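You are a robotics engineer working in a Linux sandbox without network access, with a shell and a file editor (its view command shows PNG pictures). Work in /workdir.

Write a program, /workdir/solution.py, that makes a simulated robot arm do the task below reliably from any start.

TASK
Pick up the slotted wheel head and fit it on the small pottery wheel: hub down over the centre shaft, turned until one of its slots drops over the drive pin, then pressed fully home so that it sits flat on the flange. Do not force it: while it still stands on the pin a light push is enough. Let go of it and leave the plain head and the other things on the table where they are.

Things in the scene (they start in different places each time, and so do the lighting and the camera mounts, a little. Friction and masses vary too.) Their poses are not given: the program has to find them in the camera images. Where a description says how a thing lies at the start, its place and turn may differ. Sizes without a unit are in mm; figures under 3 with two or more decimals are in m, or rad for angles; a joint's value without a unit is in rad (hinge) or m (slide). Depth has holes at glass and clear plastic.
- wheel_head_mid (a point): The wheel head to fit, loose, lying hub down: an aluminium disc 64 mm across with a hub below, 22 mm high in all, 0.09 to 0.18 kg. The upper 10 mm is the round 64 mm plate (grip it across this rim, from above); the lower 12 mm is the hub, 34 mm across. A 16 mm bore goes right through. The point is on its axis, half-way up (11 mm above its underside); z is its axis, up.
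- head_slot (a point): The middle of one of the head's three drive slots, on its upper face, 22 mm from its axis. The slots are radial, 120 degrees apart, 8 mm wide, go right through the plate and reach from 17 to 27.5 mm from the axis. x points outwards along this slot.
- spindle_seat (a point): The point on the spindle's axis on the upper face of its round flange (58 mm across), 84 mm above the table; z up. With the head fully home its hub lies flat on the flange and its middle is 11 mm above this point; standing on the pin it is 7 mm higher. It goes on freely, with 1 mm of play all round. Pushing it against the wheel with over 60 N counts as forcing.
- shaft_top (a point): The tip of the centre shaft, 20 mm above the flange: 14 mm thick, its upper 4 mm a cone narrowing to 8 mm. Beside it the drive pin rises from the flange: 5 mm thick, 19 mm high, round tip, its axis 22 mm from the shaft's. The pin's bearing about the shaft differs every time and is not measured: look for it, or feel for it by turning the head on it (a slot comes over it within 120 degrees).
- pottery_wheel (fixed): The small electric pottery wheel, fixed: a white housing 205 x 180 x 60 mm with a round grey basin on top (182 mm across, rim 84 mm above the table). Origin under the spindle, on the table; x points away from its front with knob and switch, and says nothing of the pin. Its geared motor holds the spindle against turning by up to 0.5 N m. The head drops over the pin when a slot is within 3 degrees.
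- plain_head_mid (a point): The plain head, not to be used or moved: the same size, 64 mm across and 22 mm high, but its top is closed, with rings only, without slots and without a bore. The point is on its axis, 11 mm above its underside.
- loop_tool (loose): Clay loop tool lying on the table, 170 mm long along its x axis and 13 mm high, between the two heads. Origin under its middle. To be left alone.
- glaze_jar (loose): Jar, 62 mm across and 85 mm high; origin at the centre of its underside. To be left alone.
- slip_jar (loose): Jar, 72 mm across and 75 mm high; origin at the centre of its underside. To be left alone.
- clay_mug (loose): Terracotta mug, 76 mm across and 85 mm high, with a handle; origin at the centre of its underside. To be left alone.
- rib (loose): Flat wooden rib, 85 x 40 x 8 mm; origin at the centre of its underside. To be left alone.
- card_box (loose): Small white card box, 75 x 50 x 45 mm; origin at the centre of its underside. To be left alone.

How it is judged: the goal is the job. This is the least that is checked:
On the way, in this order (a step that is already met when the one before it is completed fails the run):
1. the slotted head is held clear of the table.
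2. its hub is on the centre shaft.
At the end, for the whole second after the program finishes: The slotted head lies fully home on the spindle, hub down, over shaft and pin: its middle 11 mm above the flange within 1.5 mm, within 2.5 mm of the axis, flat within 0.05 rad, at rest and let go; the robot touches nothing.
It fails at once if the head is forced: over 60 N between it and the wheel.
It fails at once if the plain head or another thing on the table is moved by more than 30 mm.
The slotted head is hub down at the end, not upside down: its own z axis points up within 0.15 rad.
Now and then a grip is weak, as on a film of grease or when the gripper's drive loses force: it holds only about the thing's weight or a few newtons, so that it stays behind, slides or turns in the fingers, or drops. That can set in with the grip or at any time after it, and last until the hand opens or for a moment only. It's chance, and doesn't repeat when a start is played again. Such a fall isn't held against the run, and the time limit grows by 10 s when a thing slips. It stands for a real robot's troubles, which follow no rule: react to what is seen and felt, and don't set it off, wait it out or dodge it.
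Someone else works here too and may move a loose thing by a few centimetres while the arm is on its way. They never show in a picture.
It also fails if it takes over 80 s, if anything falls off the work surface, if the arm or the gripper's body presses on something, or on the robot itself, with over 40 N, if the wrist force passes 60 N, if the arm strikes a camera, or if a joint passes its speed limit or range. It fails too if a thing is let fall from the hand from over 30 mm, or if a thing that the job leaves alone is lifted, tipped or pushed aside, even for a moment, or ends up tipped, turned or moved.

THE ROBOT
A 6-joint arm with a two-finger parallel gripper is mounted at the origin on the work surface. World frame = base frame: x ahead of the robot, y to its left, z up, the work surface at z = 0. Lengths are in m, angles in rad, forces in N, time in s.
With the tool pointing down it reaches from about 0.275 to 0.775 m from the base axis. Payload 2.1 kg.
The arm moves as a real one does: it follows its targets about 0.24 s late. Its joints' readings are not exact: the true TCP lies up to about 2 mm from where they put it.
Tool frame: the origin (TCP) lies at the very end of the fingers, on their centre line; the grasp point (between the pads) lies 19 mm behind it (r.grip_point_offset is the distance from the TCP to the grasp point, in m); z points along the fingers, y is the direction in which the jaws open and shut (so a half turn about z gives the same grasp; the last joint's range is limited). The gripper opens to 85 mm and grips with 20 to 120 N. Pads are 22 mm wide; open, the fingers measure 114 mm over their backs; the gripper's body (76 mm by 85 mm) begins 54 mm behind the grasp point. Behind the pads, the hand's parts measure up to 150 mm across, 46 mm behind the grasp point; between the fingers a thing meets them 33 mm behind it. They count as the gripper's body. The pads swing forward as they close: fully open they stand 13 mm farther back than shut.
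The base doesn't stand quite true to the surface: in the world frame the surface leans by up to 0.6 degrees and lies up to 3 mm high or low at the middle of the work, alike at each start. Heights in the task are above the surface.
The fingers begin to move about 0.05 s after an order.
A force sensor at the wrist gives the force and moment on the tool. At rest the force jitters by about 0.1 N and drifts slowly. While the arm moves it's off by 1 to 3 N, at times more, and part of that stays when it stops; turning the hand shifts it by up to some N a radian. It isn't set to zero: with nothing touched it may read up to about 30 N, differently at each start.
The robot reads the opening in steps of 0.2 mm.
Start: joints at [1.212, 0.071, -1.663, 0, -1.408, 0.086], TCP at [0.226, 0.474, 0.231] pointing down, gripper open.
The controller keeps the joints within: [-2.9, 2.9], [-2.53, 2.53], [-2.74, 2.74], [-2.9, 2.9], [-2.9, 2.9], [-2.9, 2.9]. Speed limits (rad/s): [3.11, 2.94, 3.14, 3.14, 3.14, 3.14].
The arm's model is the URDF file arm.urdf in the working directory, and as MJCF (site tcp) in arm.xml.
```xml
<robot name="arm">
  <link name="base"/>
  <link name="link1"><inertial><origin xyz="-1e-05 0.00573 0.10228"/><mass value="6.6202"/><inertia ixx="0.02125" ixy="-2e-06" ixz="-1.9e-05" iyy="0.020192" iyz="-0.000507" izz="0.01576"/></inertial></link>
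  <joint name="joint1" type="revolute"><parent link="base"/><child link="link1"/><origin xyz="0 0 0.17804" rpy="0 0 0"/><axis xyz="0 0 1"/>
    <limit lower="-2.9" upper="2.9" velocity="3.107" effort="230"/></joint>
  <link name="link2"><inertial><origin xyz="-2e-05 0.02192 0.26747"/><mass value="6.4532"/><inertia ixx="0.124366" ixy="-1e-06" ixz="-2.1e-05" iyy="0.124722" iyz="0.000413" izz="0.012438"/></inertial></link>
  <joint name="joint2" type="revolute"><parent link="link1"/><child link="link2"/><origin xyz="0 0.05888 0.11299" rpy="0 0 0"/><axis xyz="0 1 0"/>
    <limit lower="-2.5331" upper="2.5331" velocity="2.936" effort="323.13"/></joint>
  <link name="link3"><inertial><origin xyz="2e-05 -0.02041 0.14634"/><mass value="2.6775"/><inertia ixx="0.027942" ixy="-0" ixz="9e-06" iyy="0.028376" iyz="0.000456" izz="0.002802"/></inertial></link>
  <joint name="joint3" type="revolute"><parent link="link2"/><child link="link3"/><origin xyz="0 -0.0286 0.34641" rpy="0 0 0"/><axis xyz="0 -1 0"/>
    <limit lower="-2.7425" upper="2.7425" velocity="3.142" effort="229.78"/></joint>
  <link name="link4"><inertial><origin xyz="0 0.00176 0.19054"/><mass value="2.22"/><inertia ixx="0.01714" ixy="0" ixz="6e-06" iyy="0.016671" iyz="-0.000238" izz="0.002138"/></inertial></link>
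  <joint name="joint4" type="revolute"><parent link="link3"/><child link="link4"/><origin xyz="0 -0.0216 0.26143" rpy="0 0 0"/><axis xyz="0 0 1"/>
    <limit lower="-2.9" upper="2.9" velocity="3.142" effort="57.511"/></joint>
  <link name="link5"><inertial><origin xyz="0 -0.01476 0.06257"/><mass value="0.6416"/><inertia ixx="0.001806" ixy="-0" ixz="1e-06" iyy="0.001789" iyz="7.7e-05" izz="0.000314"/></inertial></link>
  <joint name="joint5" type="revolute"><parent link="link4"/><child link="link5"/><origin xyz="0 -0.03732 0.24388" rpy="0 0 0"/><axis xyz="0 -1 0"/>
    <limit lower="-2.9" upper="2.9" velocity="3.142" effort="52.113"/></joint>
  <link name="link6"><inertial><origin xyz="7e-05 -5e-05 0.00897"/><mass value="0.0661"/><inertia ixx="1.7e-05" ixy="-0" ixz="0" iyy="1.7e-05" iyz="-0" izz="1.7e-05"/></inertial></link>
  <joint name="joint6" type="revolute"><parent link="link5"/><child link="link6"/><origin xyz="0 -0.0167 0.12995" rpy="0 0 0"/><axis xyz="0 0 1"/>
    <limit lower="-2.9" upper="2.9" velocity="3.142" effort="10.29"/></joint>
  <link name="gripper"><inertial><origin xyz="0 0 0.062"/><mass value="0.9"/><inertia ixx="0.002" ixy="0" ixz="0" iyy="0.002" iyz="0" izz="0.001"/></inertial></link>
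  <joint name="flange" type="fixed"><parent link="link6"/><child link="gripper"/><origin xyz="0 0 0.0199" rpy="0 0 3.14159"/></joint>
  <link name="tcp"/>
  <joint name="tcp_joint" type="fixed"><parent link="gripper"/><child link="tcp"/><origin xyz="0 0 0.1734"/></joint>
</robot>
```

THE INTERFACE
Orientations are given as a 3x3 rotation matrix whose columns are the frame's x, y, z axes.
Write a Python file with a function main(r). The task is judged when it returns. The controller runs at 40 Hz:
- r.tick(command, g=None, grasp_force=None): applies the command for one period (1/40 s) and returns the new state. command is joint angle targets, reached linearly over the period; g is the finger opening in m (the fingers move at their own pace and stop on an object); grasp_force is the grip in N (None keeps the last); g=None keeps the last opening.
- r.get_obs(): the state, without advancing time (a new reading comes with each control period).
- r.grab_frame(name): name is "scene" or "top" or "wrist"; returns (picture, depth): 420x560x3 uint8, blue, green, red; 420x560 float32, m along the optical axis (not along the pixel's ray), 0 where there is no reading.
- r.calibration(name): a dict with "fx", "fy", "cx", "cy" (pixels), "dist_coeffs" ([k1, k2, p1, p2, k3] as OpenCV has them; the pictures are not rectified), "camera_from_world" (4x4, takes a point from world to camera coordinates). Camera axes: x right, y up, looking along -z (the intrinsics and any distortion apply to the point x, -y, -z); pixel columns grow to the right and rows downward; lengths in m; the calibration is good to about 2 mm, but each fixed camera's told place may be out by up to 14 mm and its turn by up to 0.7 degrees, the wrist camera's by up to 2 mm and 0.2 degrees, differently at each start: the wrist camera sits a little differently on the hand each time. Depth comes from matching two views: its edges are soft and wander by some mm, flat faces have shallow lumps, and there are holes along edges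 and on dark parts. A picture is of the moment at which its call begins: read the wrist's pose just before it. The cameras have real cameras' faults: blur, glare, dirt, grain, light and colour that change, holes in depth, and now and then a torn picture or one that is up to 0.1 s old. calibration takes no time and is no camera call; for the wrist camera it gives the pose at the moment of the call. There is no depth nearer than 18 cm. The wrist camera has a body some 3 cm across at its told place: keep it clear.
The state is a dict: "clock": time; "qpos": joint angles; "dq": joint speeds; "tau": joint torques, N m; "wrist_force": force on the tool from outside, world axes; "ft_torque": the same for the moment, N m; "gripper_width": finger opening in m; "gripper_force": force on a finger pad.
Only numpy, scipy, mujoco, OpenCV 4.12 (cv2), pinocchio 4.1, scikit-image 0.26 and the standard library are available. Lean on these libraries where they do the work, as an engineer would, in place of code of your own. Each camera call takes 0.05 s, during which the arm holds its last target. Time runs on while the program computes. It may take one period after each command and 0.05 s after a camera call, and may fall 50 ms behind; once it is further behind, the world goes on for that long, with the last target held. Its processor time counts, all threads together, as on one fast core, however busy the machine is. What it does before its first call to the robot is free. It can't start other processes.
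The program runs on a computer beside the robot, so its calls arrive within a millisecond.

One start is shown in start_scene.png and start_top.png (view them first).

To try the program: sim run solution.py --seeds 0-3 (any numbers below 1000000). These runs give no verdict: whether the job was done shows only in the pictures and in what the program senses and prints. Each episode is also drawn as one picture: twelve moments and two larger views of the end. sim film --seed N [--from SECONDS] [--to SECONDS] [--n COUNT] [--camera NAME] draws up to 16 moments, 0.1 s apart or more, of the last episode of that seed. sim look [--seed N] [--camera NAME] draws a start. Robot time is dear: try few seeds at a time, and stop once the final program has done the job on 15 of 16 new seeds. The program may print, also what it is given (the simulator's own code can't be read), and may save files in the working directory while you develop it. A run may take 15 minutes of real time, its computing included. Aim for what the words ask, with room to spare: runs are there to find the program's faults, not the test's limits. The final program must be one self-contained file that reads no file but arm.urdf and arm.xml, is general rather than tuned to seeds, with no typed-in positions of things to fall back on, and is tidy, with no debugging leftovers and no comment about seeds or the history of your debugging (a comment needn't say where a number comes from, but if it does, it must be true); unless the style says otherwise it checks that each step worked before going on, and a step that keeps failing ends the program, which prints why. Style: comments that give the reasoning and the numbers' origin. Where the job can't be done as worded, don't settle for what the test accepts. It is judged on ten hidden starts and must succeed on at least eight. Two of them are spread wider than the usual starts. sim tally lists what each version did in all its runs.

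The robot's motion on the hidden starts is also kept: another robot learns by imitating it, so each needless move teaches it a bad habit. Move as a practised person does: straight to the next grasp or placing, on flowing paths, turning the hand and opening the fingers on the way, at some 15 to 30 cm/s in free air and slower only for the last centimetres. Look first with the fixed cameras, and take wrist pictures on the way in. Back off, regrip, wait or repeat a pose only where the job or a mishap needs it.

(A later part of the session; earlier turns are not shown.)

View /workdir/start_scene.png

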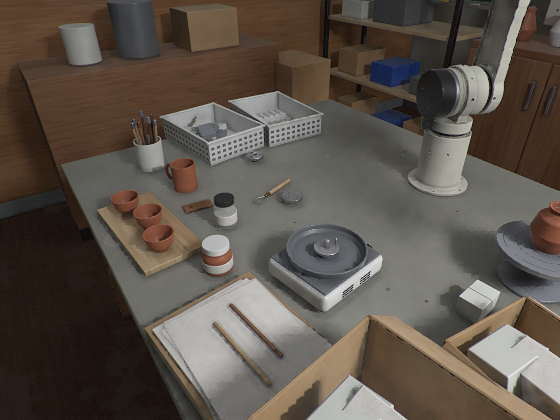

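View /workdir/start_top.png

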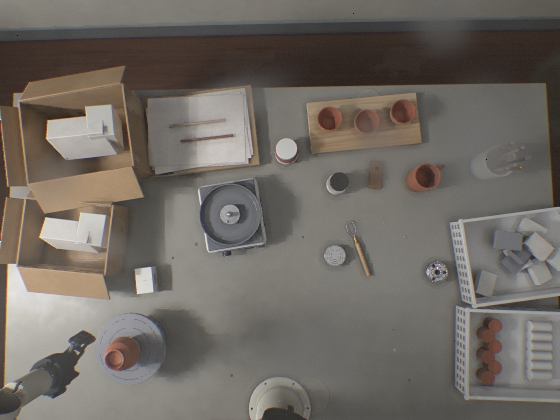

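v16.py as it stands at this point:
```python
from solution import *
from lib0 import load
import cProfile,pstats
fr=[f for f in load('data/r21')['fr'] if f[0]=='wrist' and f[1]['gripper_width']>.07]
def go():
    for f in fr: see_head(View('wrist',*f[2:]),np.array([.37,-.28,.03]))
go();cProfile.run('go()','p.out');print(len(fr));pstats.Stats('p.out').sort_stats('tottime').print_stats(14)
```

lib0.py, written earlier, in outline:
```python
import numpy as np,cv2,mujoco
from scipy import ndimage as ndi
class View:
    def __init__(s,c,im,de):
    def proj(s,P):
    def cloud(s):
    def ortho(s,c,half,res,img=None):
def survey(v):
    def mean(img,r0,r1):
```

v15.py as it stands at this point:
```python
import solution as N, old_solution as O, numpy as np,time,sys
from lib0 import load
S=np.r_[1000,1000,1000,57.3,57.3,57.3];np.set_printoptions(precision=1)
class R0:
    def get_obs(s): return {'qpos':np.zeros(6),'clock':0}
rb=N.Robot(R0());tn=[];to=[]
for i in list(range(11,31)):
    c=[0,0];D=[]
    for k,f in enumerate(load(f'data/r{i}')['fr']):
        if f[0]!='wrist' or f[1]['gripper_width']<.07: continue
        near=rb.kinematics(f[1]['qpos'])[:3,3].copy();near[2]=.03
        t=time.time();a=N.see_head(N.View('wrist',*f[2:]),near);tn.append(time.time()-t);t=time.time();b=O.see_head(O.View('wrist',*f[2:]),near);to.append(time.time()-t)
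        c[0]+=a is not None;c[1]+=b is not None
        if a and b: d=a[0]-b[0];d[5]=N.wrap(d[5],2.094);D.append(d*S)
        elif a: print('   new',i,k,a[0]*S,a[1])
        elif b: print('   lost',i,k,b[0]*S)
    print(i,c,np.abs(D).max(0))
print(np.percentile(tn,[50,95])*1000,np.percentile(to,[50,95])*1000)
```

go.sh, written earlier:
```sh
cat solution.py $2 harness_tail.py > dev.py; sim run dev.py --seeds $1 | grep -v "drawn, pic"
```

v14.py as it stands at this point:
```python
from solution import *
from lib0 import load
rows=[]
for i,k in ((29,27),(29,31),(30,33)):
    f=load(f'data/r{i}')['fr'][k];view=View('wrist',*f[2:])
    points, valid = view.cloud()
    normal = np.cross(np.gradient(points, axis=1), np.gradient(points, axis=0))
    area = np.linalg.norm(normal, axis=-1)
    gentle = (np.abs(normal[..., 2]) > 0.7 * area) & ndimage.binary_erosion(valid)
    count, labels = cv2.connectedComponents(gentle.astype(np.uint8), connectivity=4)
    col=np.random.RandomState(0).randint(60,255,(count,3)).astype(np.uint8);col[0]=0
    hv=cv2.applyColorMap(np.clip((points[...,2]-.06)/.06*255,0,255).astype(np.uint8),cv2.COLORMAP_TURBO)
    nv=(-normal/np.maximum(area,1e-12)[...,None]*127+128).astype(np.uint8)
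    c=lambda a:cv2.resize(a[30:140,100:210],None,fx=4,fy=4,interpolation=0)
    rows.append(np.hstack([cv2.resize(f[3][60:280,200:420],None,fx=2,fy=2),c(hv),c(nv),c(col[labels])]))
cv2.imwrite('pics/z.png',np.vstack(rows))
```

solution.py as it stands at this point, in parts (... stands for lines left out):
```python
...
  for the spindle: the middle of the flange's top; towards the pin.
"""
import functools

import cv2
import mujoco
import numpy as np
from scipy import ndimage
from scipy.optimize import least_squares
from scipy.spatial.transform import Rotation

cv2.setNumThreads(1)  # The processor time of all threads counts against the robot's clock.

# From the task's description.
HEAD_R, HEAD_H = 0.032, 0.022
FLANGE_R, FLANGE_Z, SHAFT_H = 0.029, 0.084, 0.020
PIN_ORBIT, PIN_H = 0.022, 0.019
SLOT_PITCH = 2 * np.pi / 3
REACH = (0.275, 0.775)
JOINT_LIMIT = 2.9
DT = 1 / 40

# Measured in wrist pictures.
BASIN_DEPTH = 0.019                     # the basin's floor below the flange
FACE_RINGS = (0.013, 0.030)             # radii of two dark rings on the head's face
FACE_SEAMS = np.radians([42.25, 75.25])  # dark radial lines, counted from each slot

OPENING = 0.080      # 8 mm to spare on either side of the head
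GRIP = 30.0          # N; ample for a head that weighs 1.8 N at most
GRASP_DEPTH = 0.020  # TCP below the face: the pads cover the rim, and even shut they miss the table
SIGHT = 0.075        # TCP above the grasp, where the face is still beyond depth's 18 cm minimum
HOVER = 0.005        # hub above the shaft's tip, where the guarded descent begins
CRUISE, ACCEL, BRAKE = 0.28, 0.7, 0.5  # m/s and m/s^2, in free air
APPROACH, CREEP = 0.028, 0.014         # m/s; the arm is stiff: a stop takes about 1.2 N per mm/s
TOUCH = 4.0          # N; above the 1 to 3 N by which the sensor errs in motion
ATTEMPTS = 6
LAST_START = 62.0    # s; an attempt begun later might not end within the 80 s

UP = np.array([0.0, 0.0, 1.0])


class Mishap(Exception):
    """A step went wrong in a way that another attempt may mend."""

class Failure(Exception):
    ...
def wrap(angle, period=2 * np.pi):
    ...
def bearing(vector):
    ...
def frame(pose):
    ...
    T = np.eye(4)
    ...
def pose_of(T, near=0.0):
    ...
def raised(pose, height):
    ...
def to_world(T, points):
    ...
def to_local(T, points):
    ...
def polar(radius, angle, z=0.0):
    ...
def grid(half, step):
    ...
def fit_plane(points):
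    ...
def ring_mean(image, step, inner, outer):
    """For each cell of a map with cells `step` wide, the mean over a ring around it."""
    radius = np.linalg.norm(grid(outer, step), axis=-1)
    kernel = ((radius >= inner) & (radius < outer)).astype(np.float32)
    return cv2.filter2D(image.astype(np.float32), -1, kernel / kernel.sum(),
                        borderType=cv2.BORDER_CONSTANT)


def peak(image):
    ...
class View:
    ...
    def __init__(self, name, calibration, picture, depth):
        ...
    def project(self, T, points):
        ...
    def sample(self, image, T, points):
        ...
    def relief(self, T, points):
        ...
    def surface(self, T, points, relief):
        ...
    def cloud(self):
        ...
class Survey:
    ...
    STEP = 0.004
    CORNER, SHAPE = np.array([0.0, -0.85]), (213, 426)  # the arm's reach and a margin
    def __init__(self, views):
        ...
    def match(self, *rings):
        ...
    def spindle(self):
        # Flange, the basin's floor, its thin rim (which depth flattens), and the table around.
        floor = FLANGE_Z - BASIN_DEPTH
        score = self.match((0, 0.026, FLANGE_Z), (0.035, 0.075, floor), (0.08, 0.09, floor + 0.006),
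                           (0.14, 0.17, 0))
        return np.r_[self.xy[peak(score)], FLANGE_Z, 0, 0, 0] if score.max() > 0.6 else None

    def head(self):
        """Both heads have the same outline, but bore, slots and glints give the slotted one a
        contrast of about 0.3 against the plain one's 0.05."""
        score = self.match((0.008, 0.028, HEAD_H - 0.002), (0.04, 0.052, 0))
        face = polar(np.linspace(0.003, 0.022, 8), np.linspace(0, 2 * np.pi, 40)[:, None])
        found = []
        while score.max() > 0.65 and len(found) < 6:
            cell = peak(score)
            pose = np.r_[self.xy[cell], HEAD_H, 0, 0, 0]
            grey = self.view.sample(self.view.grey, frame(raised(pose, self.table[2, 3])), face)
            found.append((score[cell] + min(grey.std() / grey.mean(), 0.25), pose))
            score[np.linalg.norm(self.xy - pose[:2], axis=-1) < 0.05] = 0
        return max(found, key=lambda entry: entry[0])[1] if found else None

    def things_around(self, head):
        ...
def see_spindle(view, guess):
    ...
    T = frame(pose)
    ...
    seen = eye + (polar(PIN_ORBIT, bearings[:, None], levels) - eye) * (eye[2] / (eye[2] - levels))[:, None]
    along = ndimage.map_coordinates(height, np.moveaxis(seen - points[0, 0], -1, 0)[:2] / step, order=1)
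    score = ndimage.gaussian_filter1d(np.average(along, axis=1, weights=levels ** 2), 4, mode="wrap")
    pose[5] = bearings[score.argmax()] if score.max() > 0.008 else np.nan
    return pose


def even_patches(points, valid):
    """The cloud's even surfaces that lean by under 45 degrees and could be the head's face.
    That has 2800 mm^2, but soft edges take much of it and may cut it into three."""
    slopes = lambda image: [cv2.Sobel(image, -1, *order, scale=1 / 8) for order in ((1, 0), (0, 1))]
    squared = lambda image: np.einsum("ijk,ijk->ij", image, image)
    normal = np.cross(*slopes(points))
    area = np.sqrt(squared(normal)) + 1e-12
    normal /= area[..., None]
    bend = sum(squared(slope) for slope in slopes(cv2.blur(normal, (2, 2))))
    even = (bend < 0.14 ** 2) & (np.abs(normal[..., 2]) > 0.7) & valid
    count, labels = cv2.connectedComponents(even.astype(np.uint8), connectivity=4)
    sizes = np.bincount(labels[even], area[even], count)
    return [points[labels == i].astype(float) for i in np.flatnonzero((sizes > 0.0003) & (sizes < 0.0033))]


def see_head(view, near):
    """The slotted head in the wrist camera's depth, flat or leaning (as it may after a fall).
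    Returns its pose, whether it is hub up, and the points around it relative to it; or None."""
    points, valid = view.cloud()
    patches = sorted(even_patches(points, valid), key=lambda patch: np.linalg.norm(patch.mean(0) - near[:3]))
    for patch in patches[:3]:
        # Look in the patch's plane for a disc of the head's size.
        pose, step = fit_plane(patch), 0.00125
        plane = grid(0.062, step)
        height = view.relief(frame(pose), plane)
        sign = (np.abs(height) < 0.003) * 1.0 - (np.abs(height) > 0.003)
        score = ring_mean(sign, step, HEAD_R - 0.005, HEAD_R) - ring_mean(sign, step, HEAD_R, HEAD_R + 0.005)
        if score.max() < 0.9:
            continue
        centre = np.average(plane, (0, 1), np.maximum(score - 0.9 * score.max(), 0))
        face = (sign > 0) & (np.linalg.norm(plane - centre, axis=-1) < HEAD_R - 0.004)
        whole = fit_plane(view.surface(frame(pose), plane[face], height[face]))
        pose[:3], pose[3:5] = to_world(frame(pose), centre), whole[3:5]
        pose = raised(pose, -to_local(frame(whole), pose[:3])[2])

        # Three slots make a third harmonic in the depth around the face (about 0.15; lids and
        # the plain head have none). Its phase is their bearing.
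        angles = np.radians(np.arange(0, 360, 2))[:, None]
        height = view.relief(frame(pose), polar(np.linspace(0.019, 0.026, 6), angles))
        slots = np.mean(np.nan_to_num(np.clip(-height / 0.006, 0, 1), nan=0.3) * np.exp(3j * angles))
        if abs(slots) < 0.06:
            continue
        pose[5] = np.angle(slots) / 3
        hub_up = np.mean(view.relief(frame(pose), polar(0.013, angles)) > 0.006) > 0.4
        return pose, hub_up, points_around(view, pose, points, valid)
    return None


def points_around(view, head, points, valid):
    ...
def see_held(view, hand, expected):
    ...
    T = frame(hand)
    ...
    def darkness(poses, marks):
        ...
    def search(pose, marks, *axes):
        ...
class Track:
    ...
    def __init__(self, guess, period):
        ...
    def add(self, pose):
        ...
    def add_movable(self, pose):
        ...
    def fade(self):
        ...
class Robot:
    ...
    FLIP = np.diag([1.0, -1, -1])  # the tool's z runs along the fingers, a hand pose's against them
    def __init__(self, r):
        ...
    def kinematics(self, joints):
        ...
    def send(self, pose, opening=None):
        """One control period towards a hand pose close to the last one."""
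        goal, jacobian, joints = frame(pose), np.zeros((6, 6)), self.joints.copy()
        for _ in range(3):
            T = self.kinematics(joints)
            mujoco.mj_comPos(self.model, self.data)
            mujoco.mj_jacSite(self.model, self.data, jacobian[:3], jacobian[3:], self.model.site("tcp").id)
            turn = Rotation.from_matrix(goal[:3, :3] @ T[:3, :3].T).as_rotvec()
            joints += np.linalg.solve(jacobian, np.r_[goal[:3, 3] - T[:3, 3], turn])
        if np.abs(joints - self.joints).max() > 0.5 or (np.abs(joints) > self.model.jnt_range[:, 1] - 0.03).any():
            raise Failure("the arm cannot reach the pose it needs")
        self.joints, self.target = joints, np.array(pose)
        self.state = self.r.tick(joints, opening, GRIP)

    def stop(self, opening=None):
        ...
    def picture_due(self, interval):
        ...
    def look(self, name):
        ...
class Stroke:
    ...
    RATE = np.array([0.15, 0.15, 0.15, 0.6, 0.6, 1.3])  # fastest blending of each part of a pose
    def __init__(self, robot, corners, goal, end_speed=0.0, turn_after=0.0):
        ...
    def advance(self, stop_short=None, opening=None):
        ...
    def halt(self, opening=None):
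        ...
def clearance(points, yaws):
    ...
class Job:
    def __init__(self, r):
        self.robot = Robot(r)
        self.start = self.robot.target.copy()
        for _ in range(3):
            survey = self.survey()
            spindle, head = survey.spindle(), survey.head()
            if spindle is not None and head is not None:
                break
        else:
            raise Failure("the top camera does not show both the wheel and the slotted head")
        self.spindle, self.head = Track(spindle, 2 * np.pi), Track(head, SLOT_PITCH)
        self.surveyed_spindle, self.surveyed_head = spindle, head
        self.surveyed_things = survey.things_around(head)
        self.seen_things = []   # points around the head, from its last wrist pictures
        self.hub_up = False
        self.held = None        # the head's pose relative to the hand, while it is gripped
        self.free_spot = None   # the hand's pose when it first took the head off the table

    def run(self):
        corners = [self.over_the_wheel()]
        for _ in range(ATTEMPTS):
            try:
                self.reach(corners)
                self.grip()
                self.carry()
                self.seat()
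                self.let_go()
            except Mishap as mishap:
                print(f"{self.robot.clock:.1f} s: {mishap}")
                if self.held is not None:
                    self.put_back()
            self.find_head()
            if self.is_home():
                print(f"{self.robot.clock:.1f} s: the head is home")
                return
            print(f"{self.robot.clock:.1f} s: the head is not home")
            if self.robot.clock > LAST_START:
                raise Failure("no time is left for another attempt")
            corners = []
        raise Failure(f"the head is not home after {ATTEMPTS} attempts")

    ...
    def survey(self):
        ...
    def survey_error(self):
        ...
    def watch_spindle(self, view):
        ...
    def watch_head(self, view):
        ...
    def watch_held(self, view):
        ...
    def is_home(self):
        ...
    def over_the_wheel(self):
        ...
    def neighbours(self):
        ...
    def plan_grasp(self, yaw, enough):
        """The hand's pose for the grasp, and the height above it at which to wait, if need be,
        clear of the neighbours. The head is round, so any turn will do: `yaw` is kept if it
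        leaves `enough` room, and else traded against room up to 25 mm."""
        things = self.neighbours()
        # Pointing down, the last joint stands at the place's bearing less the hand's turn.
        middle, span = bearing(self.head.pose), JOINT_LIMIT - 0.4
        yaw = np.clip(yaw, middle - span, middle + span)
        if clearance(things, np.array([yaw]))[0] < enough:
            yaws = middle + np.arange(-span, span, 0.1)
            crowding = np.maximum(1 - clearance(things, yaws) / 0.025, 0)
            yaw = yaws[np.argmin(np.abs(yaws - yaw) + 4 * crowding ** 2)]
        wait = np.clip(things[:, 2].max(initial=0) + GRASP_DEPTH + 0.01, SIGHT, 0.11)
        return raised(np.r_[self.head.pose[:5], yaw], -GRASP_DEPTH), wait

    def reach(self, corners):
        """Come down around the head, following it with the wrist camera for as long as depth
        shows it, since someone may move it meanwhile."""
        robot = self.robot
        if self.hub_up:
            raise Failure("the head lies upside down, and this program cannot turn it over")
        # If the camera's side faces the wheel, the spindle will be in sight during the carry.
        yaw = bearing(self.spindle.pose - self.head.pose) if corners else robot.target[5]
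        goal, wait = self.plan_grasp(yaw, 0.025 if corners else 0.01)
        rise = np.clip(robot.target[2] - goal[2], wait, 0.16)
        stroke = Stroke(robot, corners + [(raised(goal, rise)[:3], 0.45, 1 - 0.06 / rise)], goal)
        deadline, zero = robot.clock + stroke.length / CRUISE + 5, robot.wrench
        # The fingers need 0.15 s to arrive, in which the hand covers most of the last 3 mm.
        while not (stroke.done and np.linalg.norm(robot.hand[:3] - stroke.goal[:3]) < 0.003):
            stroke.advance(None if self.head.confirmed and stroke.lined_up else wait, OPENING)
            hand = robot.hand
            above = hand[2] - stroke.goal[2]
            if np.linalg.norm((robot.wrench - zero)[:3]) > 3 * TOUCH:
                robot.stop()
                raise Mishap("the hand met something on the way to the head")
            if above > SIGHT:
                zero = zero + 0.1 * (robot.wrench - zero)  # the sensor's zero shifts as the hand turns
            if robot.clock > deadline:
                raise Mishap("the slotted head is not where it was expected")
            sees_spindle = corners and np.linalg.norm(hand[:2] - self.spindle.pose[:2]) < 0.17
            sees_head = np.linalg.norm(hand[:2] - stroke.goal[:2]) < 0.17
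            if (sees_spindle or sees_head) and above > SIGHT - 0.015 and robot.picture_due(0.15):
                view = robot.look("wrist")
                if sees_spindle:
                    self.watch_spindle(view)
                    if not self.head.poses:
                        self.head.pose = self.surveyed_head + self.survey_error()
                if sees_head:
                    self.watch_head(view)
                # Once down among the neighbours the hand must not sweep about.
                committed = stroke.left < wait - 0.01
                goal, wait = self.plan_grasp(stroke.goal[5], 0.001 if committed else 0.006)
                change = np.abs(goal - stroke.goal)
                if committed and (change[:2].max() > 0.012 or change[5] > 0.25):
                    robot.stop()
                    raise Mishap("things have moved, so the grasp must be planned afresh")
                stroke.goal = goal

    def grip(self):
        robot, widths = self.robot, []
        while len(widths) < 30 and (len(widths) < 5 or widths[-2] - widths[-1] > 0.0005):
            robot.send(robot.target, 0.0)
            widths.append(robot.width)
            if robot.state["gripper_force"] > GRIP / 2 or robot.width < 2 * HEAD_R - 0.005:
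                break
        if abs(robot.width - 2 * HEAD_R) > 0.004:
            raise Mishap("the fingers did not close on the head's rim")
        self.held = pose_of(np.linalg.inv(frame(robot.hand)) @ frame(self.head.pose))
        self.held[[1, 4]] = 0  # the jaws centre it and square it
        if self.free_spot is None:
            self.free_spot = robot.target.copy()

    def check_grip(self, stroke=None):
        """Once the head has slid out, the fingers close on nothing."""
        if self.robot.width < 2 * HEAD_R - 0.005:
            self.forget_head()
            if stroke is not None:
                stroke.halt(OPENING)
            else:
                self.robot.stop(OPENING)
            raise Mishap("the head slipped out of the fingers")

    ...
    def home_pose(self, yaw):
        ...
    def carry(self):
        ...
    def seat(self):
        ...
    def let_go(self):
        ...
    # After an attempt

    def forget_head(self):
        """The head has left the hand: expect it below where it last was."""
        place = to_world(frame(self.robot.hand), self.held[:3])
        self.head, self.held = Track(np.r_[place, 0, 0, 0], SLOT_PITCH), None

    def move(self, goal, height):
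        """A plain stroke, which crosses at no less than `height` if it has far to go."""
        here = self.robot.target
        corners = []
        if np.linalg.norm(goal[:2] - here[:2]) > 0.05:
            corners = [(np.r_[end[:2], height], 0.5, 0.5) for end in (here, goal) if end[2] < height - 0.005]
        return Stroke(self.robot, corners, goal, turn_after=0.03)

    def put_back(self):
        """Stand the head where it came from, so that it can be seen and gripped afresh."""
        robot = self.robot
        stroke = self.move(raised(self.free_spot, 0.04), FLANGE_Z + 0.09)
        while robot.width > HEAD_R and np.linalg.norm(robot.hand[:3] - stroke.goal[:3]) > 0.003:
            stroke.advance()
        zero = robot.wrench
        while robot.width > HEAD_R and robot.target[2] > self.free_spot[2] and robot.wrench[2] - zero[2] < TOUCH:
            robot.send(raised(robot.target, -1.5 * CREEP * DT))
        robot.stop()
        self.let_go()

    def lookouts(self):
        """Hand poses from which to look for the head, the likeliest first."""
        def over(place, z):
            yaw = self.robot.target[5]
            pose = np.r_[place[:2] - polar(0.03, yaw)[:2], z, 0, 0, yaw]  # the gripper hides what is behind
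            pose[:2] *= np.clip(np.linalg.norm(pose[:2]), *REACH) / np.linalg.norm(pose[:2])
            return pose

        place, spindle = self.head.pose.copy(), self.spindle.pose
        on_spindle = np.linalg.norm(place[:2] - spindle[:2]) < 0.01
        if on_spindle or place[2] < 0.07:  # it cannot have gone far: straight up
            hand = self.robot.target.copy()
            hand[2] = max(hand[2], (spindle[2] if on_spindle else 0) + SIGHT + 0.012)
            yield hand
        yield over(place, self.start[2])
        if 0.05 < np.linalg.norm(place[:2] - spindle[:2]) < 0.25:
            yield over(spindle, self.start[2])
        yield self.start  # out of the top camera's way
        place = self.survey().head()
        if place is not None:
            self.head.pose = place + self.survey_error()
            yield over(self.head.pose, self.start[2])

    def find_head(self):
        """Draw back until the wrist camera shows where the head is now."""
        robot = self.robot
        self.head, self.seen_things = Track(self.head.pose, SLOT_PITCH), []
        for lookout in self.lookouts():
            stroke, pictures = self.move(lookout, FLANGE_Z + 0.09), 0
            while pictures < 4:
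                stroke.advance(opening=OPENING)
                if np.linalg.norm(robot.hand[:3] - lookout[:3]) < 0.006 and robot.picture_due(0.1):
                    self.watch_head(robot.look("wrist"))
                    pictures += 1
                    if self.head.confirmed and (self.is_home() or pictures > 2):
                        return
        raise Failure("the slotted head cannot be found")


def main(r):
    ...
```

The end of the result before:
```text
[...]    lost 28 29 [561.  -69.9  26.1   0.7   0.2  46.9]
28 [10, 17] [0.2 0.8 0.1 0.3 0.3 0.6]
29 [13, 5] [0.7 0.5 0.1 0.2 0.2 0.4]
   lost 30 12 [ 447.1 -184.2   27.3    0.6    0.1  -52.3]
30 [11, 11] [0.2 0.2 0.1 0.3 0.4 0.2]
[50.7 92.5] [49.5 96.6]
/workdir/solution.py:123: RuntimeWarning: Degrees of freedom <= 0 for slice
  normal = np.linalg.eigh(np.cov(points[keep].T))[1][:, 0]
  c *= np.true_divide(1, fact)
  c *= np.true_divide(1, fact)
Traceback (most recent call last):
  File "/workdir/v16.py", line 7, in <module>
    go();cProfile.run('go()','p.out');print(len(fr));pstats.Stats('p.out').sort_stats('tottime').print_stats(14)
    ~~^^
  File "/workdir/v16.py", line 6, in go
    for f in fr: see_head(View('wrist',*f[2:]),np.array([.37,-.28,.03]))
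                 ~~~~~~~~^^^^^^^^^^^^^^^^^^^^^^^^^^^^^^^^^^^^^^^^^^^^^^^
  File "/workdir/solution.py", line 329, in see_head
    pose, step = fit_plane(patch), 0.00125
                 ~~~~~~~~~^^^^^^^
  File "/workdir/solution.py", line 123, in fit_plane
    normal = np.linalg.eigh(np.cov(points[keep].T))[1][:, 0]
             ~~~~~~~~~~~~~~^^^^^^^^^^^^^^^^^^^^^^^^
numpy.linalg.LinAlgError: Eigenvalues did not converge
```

```bash
cd /workdir; export OPENBLAS_NUM_THREADS=1; python3 - <<'E'
s=open('solution.py').read()
a='''    return [points[labels == i].astype(float) for i in np.flatnonzero((sizes > 0.0003) & (sizes < 0.0033))]
'''
assert a in s
s=s.replace(a,'''    fitting = (sizes > 0.0003) & (sizes < 0.0033) & (np.bincount(labels[even], minlength=count) > 50)
    return [points[labels == i].astype(float) for i in np.flatnonzero(fitting)]
''')
open('solution.py','w').write(s)
E
python3 v16.py | tail -22 | cut -c1-60,120-220
cat > v14.py <<'E'
from solution import *
from lib0 import load
rows=[]
for i,k in ((28,23),(28,27),(25,12),(21,9)):
    f=load(f'data/r{i}')['fr'][k];view=View('wrist',*f[2:])
    points, valid = view.cloud();im=f[3].copy()
    for n,p in enumerate(even_patches(points,valid)):
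        u,v,_=view.project(np.eye(4),p)
        im[v.astype(int).clip(0,419),u.astype(int).clip(0,559)]=np.random.randint(0,2,3)*255*[1,1,0]+[0,0,255]
        print(i,k,len(p),p.mean(0),fit_plane(p)[3:5])
    rows.append(im)
cv2.imwrite('pics/z.png',np.vstack([np.hstack(rows[:2]),np.hstack(rows[2:])]))
E
python3 v14.py
```

View /workdir/pics/z.png

```text
         67772 function calls in 1.585 seconds

   Ordered by: internal time
   List reduced from 194 to 14 due to restriction <14>

   ncalls  tottime  percall  cumtime  percall filename:linen
       92    0.783    0.009    0.783    0.009 {filter2D}
       32    0.078    0.002    0.248    0.008 /workdir/solut
       32    0.049    0.002    0.049    0.002 {medianBlur}
       96    0.048    0.000    0.048    0.000 {built-in meth
       32    0.047    0.001    0.134    0.004 /workdir/solut
     1961    0.046    0.000    0.046    0.000 {method 'reduc
      128    0.036    0.000    0.036    0.000 {Sobel}
       64    0.035    0.001    0.035    0.001 {blur}
       73    0.033    0.000    0.181    0.002 /workdir/solut
     1629    0.027    0.000    0.027    0.000 {method 'astyp
      175    0.022    0.000    0.022    0.000 /workdir/solut
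       32    0.022    0.001    1.563    0.049 /workdir/solut
      121    0.021    0.000    0.050    0.000 /workdir/solut


28 23 143 [ 0.7438 -0.0265  0.0768] [0.0067 0.0154]
28 23 548 [ 0.5053 -0.1372  0.0274] [ 0.0127 -0.0025]
28 23 463 [ 0.6705 -0.137   0.088 ] [0.01   0.0163]
28 23 311 [ 0.7073 -0.2961  0.0113] [0.0076 0.0062]
28 23 54 [ 0.7672 -0.3019  0.0027] [-0.0056 -0.0121]
28 27 138 [ 0.7434 -0.0269  0.0752] [0.0156 0.0163]
28 27 555 [ 0.5061 -0.1369  0.0265] [0.0187 0.0065]
28 27 477 [ 0.6708 -0.1381  0.0868] [0.0128 0.0134]
28 27 304 [ 0.7073 -0.296   0.0103] [0.01  0.014]
28 27 52 [ 0.7663 -0.3073  0.0017] [ 0.0241 -0.0023]
25 12 306 [0.5745 0.0415 0.0629] [ 0.0062 -0.0133]
25 12 91 [ 0.8264 -0.1143  0.0174] [-0.0096 -0.0128]
25 12 73 [ 0.7912 -0.2023  0.0183] [-0.0033  0.0189]
25 12 232 [ 0.3773 -0.3645  0.0046] [0.0132 0.0042]
21 9 691 [ 0.492  -0.1613  0.0258] [0.0092 0.0048]
21 9 136 [ 0.6098 -0.3392  0.0029] [0.0287 0.0104]
```

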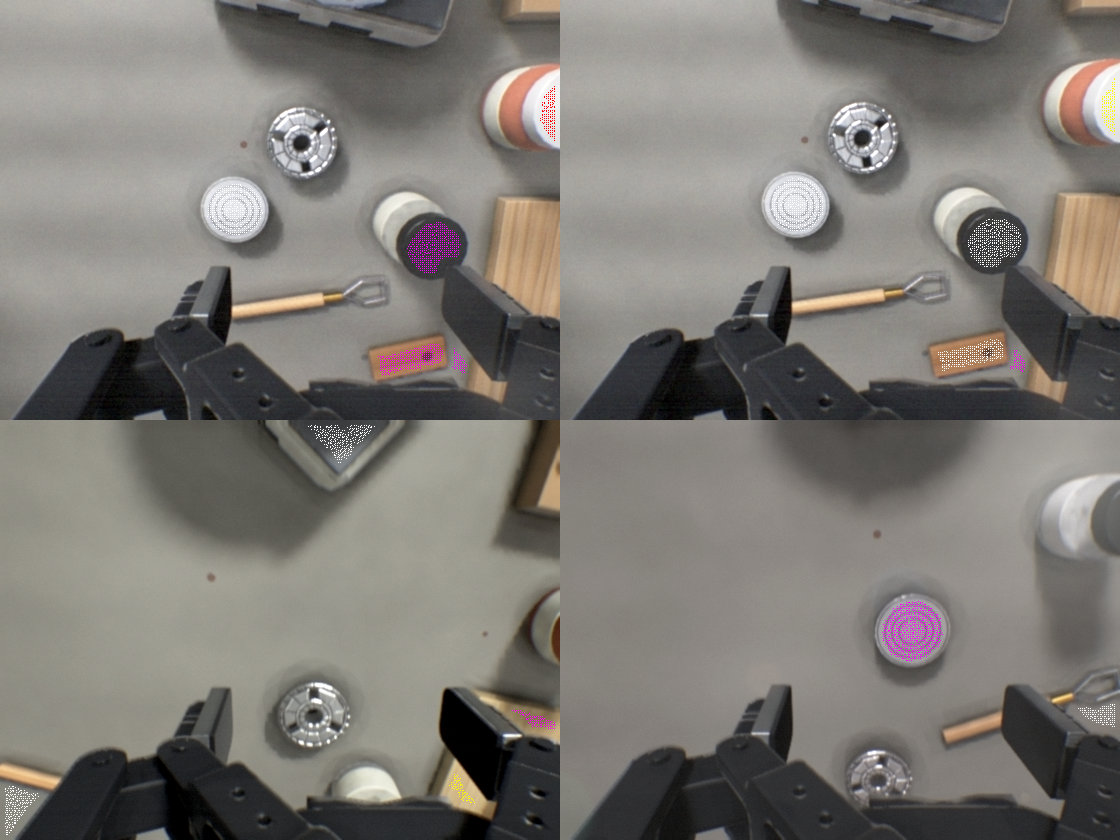

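```bash
cd /workdir; export OPENBLAS_NUM_THREADS=1; python3 - <<'E'
s=open('solution.py').read()
def rep(a,b):
    global s
    assert s.count(a)==1,(s.count(a),a)
    s=s.replace(a,b)
a=s.index("def even_patches(");b=s.index("        # Look in the patch's plane")
s=s[:a]+'''def face_patches(points, valid, near):
    """Surfaces in the cloud that could be the head's face, the nearest first. The face has
    2800 mm^2, but soft edges take much of that and may cut it into three."""
    def patches(mask, least):
        count, labels = cv2.connectedComponents(mask.astype(np.uint8), connectivity=4)
        sizes = np.bincount(labels[mask], area[mask], count)
        fitting = (sizes > least) & (sizes < 0.0033) & (np.bincount(labels[mask], minlength=count) > 50)
        found = [points[labels == i].astype(float) for i in np.flatnonzero(fitting)]
        return sorted(found, key=lambda patch: np.linalg.norm(patch.mean(0) - near[:3]))[:3]

    slopes = lambda image: np.gradient(image, axis=(0, 1))
    squared = lambda image: np.einsum("ijk,ijk->ij", image, image)
    normal = np.cross(*slopes(points))
    area = np.sqrt(squared(normal)) + 1e-12
    normal /= area[..., None]
    gentle = (np.abs(normal[..., 2]) > 0.7) & ndimage.binary_erosion(valid)  # under 45 degrees
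    yield from patches(gentle, 0.0008)
    # A leaning face runs gently into what it leans on; only a crease parts the two.
    bend = sum(squared(slope) for slope in slopes(cv2.GaussianBlur(normal, (3, 3), 0)))
    yield from patches(gentle & (bend < 0.15 ** 2), 0.0003)


def see_head(view, near):
    """The slotted head in the wrist camera's depth, flat or leaning (as it may after a fall).
    Returns its pose, whether it is hub up, and the points around it relative to it; or None."""
    points, valid = view.cloud()
    for patch in face_patches(points, valid, near):
'''+s[b:]
rep('''    kernel = ((radius >= inner) & (radius < outer)).astype(np.float32)
    return cv2.filter2D(image.astype(np.float32), -1, kernel / kernel.sum(),
                        borderType=cv2.BORDER_CONSTANT)
''','''    kernel = ((radius >= inner) & (radius < outer)).astype(np.float32)
    return signal.fftconvolve(image.astype(np.float32), kernel / kernel.sum(), mode="same")
''')
rep("from scipy import ndimage\n","from scipy import ndimage, signal\n")
open('solution.py','w').write(s)
E
python3 v15.py | cut -c1-100
```

```text
11 [10, 10] [0.2 0.1 0.1 0.2 0.2 0.4]
   new 12 11 [ 401.7 -278.4   27.     0.8   -0.1   24.1] False
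12 [12, 11] [0.3 0.2 0.2 0.7 0.5 0.3]
   new 13 11 [ 557.  -413.4   23.2    0.8   -0.2   48.9] False
13 [9, 8] [0.1 0.3 0.  0.2 0.2 0.1]
   lost 14 10 [ 444.2 -233.    25.1    1.     0.9   22.1]
   new 14 11 [ 443.8 -231.8   24.8    1.     0.3   22.2] False
   new 14 12 [ 434.1 -249.1   18.4    0.8    0.2   22.2] False
14 [23, 22] [0.2 0.3 0.1 0.2 0.3 0.5]
   new 15 10 [ 434.4 -115.6   24.6    1.     0.1  -29.2] False
15 [11, 10] [0.3 0.1 0.1 0.2 0.2 0.3]
   new 16 11 [ 546.9 -310.    27.     0.9   -0.2   37.7] False
16 [9, 8] [0.2 0.3 0.  0.2 0.3 0.4]
17 [7, 7] [0.3 0.3 0.1 0.2 0.1 0.4]
18 [14, 14] [0.2 0.1 0.1 0.5 0.4 0.2]
   new 19 10 [ 439.7 -179.9   24.9    0.8    0.1   -1.7] False
19 [8, 7] [0.2 0.2 0.1 0.2 0.2 0.3]
   new 20 11 [ 632.5 -175.3   21.4    0.4   -0.3  -11.8] False
20 [10, 9] [0.2 0.3 0.1 0.5 0.4 0.6]
   new 21 10 [ 390.4 -280.9   24.6    0.7   -0.2   49.7] False
21 [26, 25] [0.3 0.3 0.1 0.3 0.4 0.4]
   new 22 11 [ 594.5 -308.8   24.8    0.4   -0.1   -3.6] False
22 [10, 9] [0.1 0.2 0.1 0.6 0.2 0.2]
23 [9, 9] [0.2 0.1 0.1 0.3 0.3 0.2]
   new 24 12 [ 546.9 -310.3   26.9    1.    -0.2   36.9] False
24 [8, 7] [0.3 0.1 0.1 0.4 0.2 0.2]
   new 25 11 [ 629.1 -167.7   23.6    0.7    0.   -11.8] False
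25 [9, 8] [0.1 0.2 0.1 0.3 0.3 0.2]
   new 26 10 [ 439.9 -179.8   24.9    0.7    0.1   -1.5] False
26 [7, 6] [0.2 0.2 0.1 0.3 0.2 0.3]
   new 27 10 [ 435.1 -114.7   24.7    1.2    0.1  -28.9] False
27 [16, 15] [0.2 0.2 0.1 0.3 0.3 0.5]
   new 28 12 [ 546.6 -310.2   26.9    1.    -0.5   36.6] False
28 [18, 17] [0.2 0.3 0.1 0.3 0.3 0.3]
   new 29 26 [575.6 132.6  93.5  -4.2 -30.1  36.6] False
   new 29 27 [575.8 132.6  93.5  -4.5 -30.9  38. ] False
   new 29 28 [575.2 132.7  93.4  -4.5 -30.6  37.5] False
   new 29 29 [575.5 132.5  93.3  -4.6 -30.8  36.1] False
   new 29 30 [576.3 132.8  94.2  -5.1 -31.   36.2] False
   new 29 31 [576.1 132.6  94.1  -4.9 -30.5  37.1] False
   new 29 32 [575.9 132.5  94.   -4.6 -31.   36.5] False
   new 29 33 [576.  132.6  94.1  -5.  -30.7  36.1] False
29 [13, 5] [0.1 0.4 0.1 0.3 0.1 0.4]
   new 30 11 [ 446.7 -183.5   27.5    1.1    0.4  -52.9] False
30 [12, 11] [0.1 0.3 0.1 0.2 0.5 0.4]
[27.4 61.7] [45.1 84.9]
```

```bash
cd /workdir; python3 - <<'E'
s=open('solution.py').read()
def rep(a,b,n=1):
    global s
    assert s.count(a)==n,(s.count(a),a)
    s=s.replace(a,b)
rep('''        """The hand's pose for the grasp, and the height above it at which to wait, if need be,
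        clear of the neighbours. The head is round, so any turn will do: `yaw` is kept if it
        leaves `enough` room, and else traded against room up to 25 mm."""''',
'''        """The hand's pose for the grasp, and the height above it at which the hand is clear of
        head and neighbours. The head is round, so any turn will do: `yaw` is kept if it leaves
        `enough` room, and else traded against room up to 25 mm."""''')
rep('''        wait = np.clip(things[:, 2].max(initial=0) + GRASP_DEPTH + 0.01, SIGHT, 0.11)
        return raised(np.r_[self.head.pose[:5], yaw], -GRASP_DEPTH), wait
''','''        clear = min(things[:, 2].max(initial=0) + GRASP_DEPTH + 0.015, 0.11)
        return raised(np.r_[self.head.pose[:5], yaw], -GRASP_DEPTH), clear
''')
rep("goal, wait = self.plan_grasp(","goal, clear = self.plan_grasp(",2)
rep("goal[2], wait, 0.16)","goal[2], max(clear, SIGHT), 0.16)")
rep("stroke.lined_up else wait, OPENING)","stroke.lined_up else max(clear, SIGHT), OPENING)")
rep("stroke.left < wait - 0.01","stroke.left < clear - 0.005")
rep('''    def head(self):
        """Both heads have the same outline, but bore, slots and glints give the slotted one a
        contrast of about 0.3 against the plain one's 0.05."""''','''    def heads(self):
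        """The places that may be the slotted head, the likeliest first. Both heads have the same
        outline, but bore, slots and glints give a contrast of about 0.3, the plain face 0.05."""''')
rep("return max(found, key=lambda entry: entry[0])[1] if found else None","return [pose for _, pose in sorted(found, key=lambda entry: -entry[0])]")
rep('''            spindle, head = survey.spindle(), survey.head()
            if spindle is not None and head is not None:''','''            spindle, heads = survey.spindle(), survey.heads()
            if spindle is not None and heads:''')
rep('''        self.spindle, self.head = Track(spindle, 2 * np.pi), Track(head, SLOT_PITCH)
        self.surveyed_spindle, self.surveyed_head = spindle, head
        self.surveyed_things = survey.things_around(head)
''','''        self.spindle, self.head = Track(spindle, 2 * np.pi), Track(heads[0], SLOT_PITCH)
        self.surveyed_spindle, self.surveyed_head = spindle, heads[0]
        self.surveyed_things = survey.things_around(heads[0])
''')
rep('''        place = self.survey().head()
        if place is not None:
''','''        for place in self.survey().heads()[:2]:
''')
rep('''        """A plain stroke, which crosses at no less than `height` if it has far to go."""
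        here = self.robot.target
        corners = []
        if np.linalg.norm(goal[:2] - here[:2]) > 0.05:
            corners = [(np.r_[end[:2], height], 0.5, 0.5) for end in (here, goal) if end[2] < height - 0.005]
''','''        """A plain stroke that leaves and arrives along the fingers and crosses above the wheel."""
        here, height = self.robot.target, FLANGE_Z + 0.09
        corners = []
        if np.linalg.norm(goal[:2] - here[:2]) > 0.01:
            corners = [(raised(end, height - end[2])[:3], 0.5, 0.5) for end in (here, goal) if end[2] < height - 0.01]
''')
rep("def move(self, goal, height):","def move(self, goal):")
rep(", FLANGE_Z + 0.09)",")",2)
rep('''        while robot.width > HEAD_R and np.linalg.norm(robot.hand[:3] - stroke.goal[:3]) > 0.003:
            stroke.advance()
        zero = robot.wrench
        while robot.width > HEAD_R and robot.target[2] > self.free_spot[2] and robot.wrench[2] - zero[2] < TOUCH:
            robot.send(raised(robot.target, -1.5 * CREEP * DT))
''','''        while robot.width > EMPTY and np.linalg.norm(robot.hand[:3] - stroke.goal[:3]) > 0.003:
            stroke.advance()
        zero, lowest = robot.wrench, self.free_spot[2] - 0.003
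        while robot.width > EMPTY and robot.hand[2] > lowest and robot.wrench[2] - zero[2] < TOUCH:
            robot.send(raised(robot.target, -1.5 * CREEP * DT))
''')
rep("robot.width < 2 * HEAD_R - 0.005","robot.width < EMPTY",2)
rep("GRIP = 30.0 ","EMPTY = 0.055        # fingers closer than this no longer hold the 64 mm rim\nGRIP = 30.0 ")
rep('''            raise Failure("the arm cannot reach the pose it needs")
''','''            raise Failure("the arm cannot reach the pose it needs")
        if self.clock > TIME_LIMIT:
            raise Failure("time has run out")
''')
rep('''LAST_START = 62.0    # s; an attempt begun later might not end within the 80 s
''','')
rep("DT = 1 / 40\n","TIME_LIMIT = 80.0\nDT = 1 / 40\n")
rep('''            if self.robot.clock > LAST_START:
                raise Failure("no time is left for another attempt")
''','')
rep("the slotted head cannot be found","the slotted head cannot be found lying hub down")
open('solution.py','w').write(s)
E
echo "[('d',.07),('d',.012),('d',.09),('h',.02)]" > when.txt; bash go.sh 5-8 inj_drop.py
cat > inj_block.py <<'E'

_hp=Job.home_pose
def _hp2(self,y): return _hp(self,y)+(np.r_[.005,.005,0,0,0,0] if not hasattr(self,'pb') else 0)
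Job.home_pose=_hp2
_pb=Job.put_back
def _pb2(self): self.pb=1;_pb(self)
Job.put_back=_pb2
E
bash go.sh 10 inj_block.py
```

```text
seed 5: ran (14.55 s, 0.05 s of it while the program computed)
  peaks (forces smoothed over 0.04 s; joint_speed as a share of its limit): {'wrist_N': 20.47, 'joint_speed': 0.37}
  printed:
    drop d 0.07
    4.05 reach head [ 434.7 -114.1   24.4    0.7    0.1  -31.4] n=5/5 up=False yaw=60
    4.25 grip held [  0.1   0.   18.7   0.    0.  -91.8] gf 27
    let go at 6.05 [575. 127. 158.   1.   0.  41.]
    6.47 carry held [ -0.8  -0.2  18.7   0.    0.  -92.3] gf 0 sp [601.3 176.8  84.3   0.8   0.3 190.8] n=7/7 pins [194. 189. 190. 190. 184. 185. 192. 192. 190. 191. 190.] yaw=43
    6.53 seat 
    6.5 s: the head slipped out of the fingers
    7.50 find_head head [573.8 136.2  90.9  -6.2  -9.3 -25.2] n=3/3 up=False yaw=43 rel [34.7 34.7  6. ] dspin 24.0
    7.5 s: the head is not home
    8.95 reach head [573.7 136.2  90.8  -6.2  -9.3 -24.7] n=9/9 up=False yaw=59
    9.15 grip held [ -0.4   0.   18.7   0.    0.  -83.9] gf 31
    10.57 carry held [ -0.5  -0.2  18.7   0.    0.  -85. ] gf 33 sp [601.3 176.8  84.4   0.8   0.3 190.3] n=7/7 pins [194. 189. 190. 190. 184. 185. 192. 192. 190. 191. 190. 190. 189. 188. 311.] yaw=35
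    12.07 seat held [ -0.5  -0.2  18.7   0.    0.  -85. ] gf 30 rel [ 0.1  0.  -1.  -0.   0.   0. ]
    13.25 find_head head [602.6 177.6 106.3   0.6   0.3 -46.9] n=2/2 up=False yaw=35 rel [-1.1 -0.5 21.9] dspin 2.8
    13.2 s: the head is home
    saved 33
seed 6: ran (9.93 s, 0.06 s of it while the program computed)
  peaks (forces smoothed over 0.04 s; joint_speed as a share of its limit): {'wrist_N': 14.14, 'joint_speed': 0.26}
  printed:
    drop d 0.012
    4.63 reach head [ 547.  -310.9   26.9    1.1    0.2   37.3] n=5/6 up=False yaw=87
    4.83 grip held [  0.2   0.   18.6  -0.    0.  -49.5] gf 30
    let go at 7.2583 [574. 111. 140.   0.   0.  94.]
    7.38 carry held [ -0.7  -0.3  18.6  -0.    0.  -50.4] gf 0 sp [573.1 120.6  87.5   0.7   0.3 164.4] n=6/6 pins [168. 164. 163. 164. 161. 162. 170. 168. 166.] yaw=95
    7.71 seat 
    7.7 s: the head slipped out of the fingers
    8.63 find_head head [574.4 121.5 110.2   0.8   0.5  52. ] n=2/2 up=False yaw=95 rel [-0.8 -1.1 22.7] dspin 7.5
    8.6 s: the head is home
    saved 31
seed 7: ran (17.4 s)
  peaks (forces smoothed over 0.04 s; joint_speed as a share of its limit): {'wrist_N': 13.54, 'joint_speed': 0.52}
  printed:
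    drop d 0.09
    4.70 reach head [ 528.8 -332.5   24.     0.7    0.2  -35.6] n=5/5 up=False yaw=105
    4.90 grip held [   0.3    0.    18.7   -0.1    0.  -140.7] gf 30
    let go at 7.225 [576.  98. 159.  -0.   0.  59.]
    7.70 carry  sp [581.1 187.2  84.4   0.4   0.5 273.1] n=6/6 pins [278. 278. 273. 276. 278. 270. 273. 272. 274. 272.] yaw=55
    7.7 s: the head slipped out of the fingers
    9.93 find_head head [576.6 133.3  94.5  -4.2 -31.3  38.3] n=3/3 up=False yaw=55 rel [53.7 -7.4  9.6] dspin 5.2
    9.9 s: the head is not home
    11.85 reach head [576.5 132.7  93.7  -4.1 -31.2  38.1] n=11/12 up=False yaw=87
    12.05 grip held [ -0.2   0.   18.9   0.    0.  -49.3] gf 33
    13.65 carry held [ -1.    0.9  18.9   0.    0.  -50.5] gf 33 sp [580.8 187.5  84.4   0.4   0.5 273.1] n=4/4 pins [278. 278. 273. 276. 278. 270. 273. 272. 274. 272.] yaw=84
    14.95 seat held [ -1.    0.9  18.9   0.    0.  -50.5] gf 34 rel [ 0.2 -0.1  1.5 -0.   0.   0. ]
    16.10 find_head head [581.1 187.8 106.7   0.7   0.4  33.2] n=2/2 up=False yaw=84 rel [-0.1  0.1 22.3] dspin 0.1
    16.1 s: the head is home
    saved 34
seed 8: ran (11.02 s)
  peaks (forces smoothed over 0.04 s; joint_speed as a share of its limit): {'wrist_N': 21.76, 'joint_speed': 0.49}; upsets: ['wheel_head was moved 16 mm at 3.1 s']
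  printed:
    drop h 0.02
    4.75 reach head [ 455.6 -171.1   26.6    0.4    0.2  -52.3] n=4/9 up=False yaw=74
    4.95 grip held [   0.     0.    18.7   -0.     0.  -126.6] gf 29
    7.30 carry held [  -1.     0.7   12.7   -0.6    0.  -129.2] gf 37 sp [551.1 197.9  87.2   0.7   0.4 148. ] n=5/7 pins [150. 145. 148. 146. 146. 145. 152. 148. 150. 148. 298.] yaw=37
    let go at 8.075 [553. 198. 107.   1.   1.  37.]
    8.57 seat held [  -1.7    0.8    6.7   -0.6    0.  -129.7] gf 27 rel [-0.2 -0.3 -2.2 -0.1  0.  -0.5]
    9.72 find_head head [552.2 199.  109.2   0.6   0.7  28.7] n=2/2 up=False yaw=38 rel [-0.3 -1.3 22. ] dspin 0.8
    9.7 s: the head is home
    saved 32
4 run
seed 10: ran (24.5 s, 0.05 s of it while the program computed)
  peaks (forces smoothed over 0.04 s; joint_speed as a share of its limit): {'wrist_N': 30.57, 'joint_speed': 0.24}
  printed:
    4.22 reach head [ 440.  -179.3   24.5    0.9    0.1   -1.4] n=3/5 up=False yaw=58
    4.42 grip held [ -0.    0.   18.7   0.    0.  -59.4] gf 29
    6.60 carry held [ -0.5   1.6  18.7   0.    0.  -60. ] gf 33 sp [612.8 104.3  84.3   0.6   0.3 344.3] n=5/6 pins [348. 346. 344. 348. 347. 341. 341. 342. 342.] yaw=45
    11.18 seat held [ -0.4   1.6  18.7   0.    0.  -60.3] gf 33 rel [ 0.5  0.2 19.9 -0.  -0.  -0. ]
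    11.2 s: the hub does not go over the shaft
    16.07 put_back 
    17.23 find_head head [ 438.4 -178.3   24.5    0.9    0.1   -1.3] n=3/3 up=False yaw=58 rel [ -90.7 -318.9  -62.9] dspin 14.4
    17.2 s: the head is not home
    18.25 reach head [ 438.4 -178.3   24.5    0.9    0.1   -1.4] n=6/6 up=False yaw=58
    18.45 grip held [ -0.2   0.   18.7   0.    0.  -59.5] gf 28
    20.60 carry held [ -0.8   1.6  18.7   0.    0.  -60.3] gf 33 sp [613.  104.8  84.3   0.7   0.3 342.4] n=6/6 pins [348. 346. 344. 348. 347. 341. 341. 342. 342. 340. 340. 344.] yaw=43
    21.98 seat held [ -0.8   1.6  18.7   0.    0.  -60.3] gf 34 rel [ 0.1  0.   0.2 -0.   0.   0. ]
    23.15 find_head head [613.5 105.6 106.4   0.8   0.2 -16.7] n=2/2 up=False yaw=43 rel [ 0.   0.7 22. ] dspin 0.9
    23.1 s: the head is home
    saved 35
1 run
```

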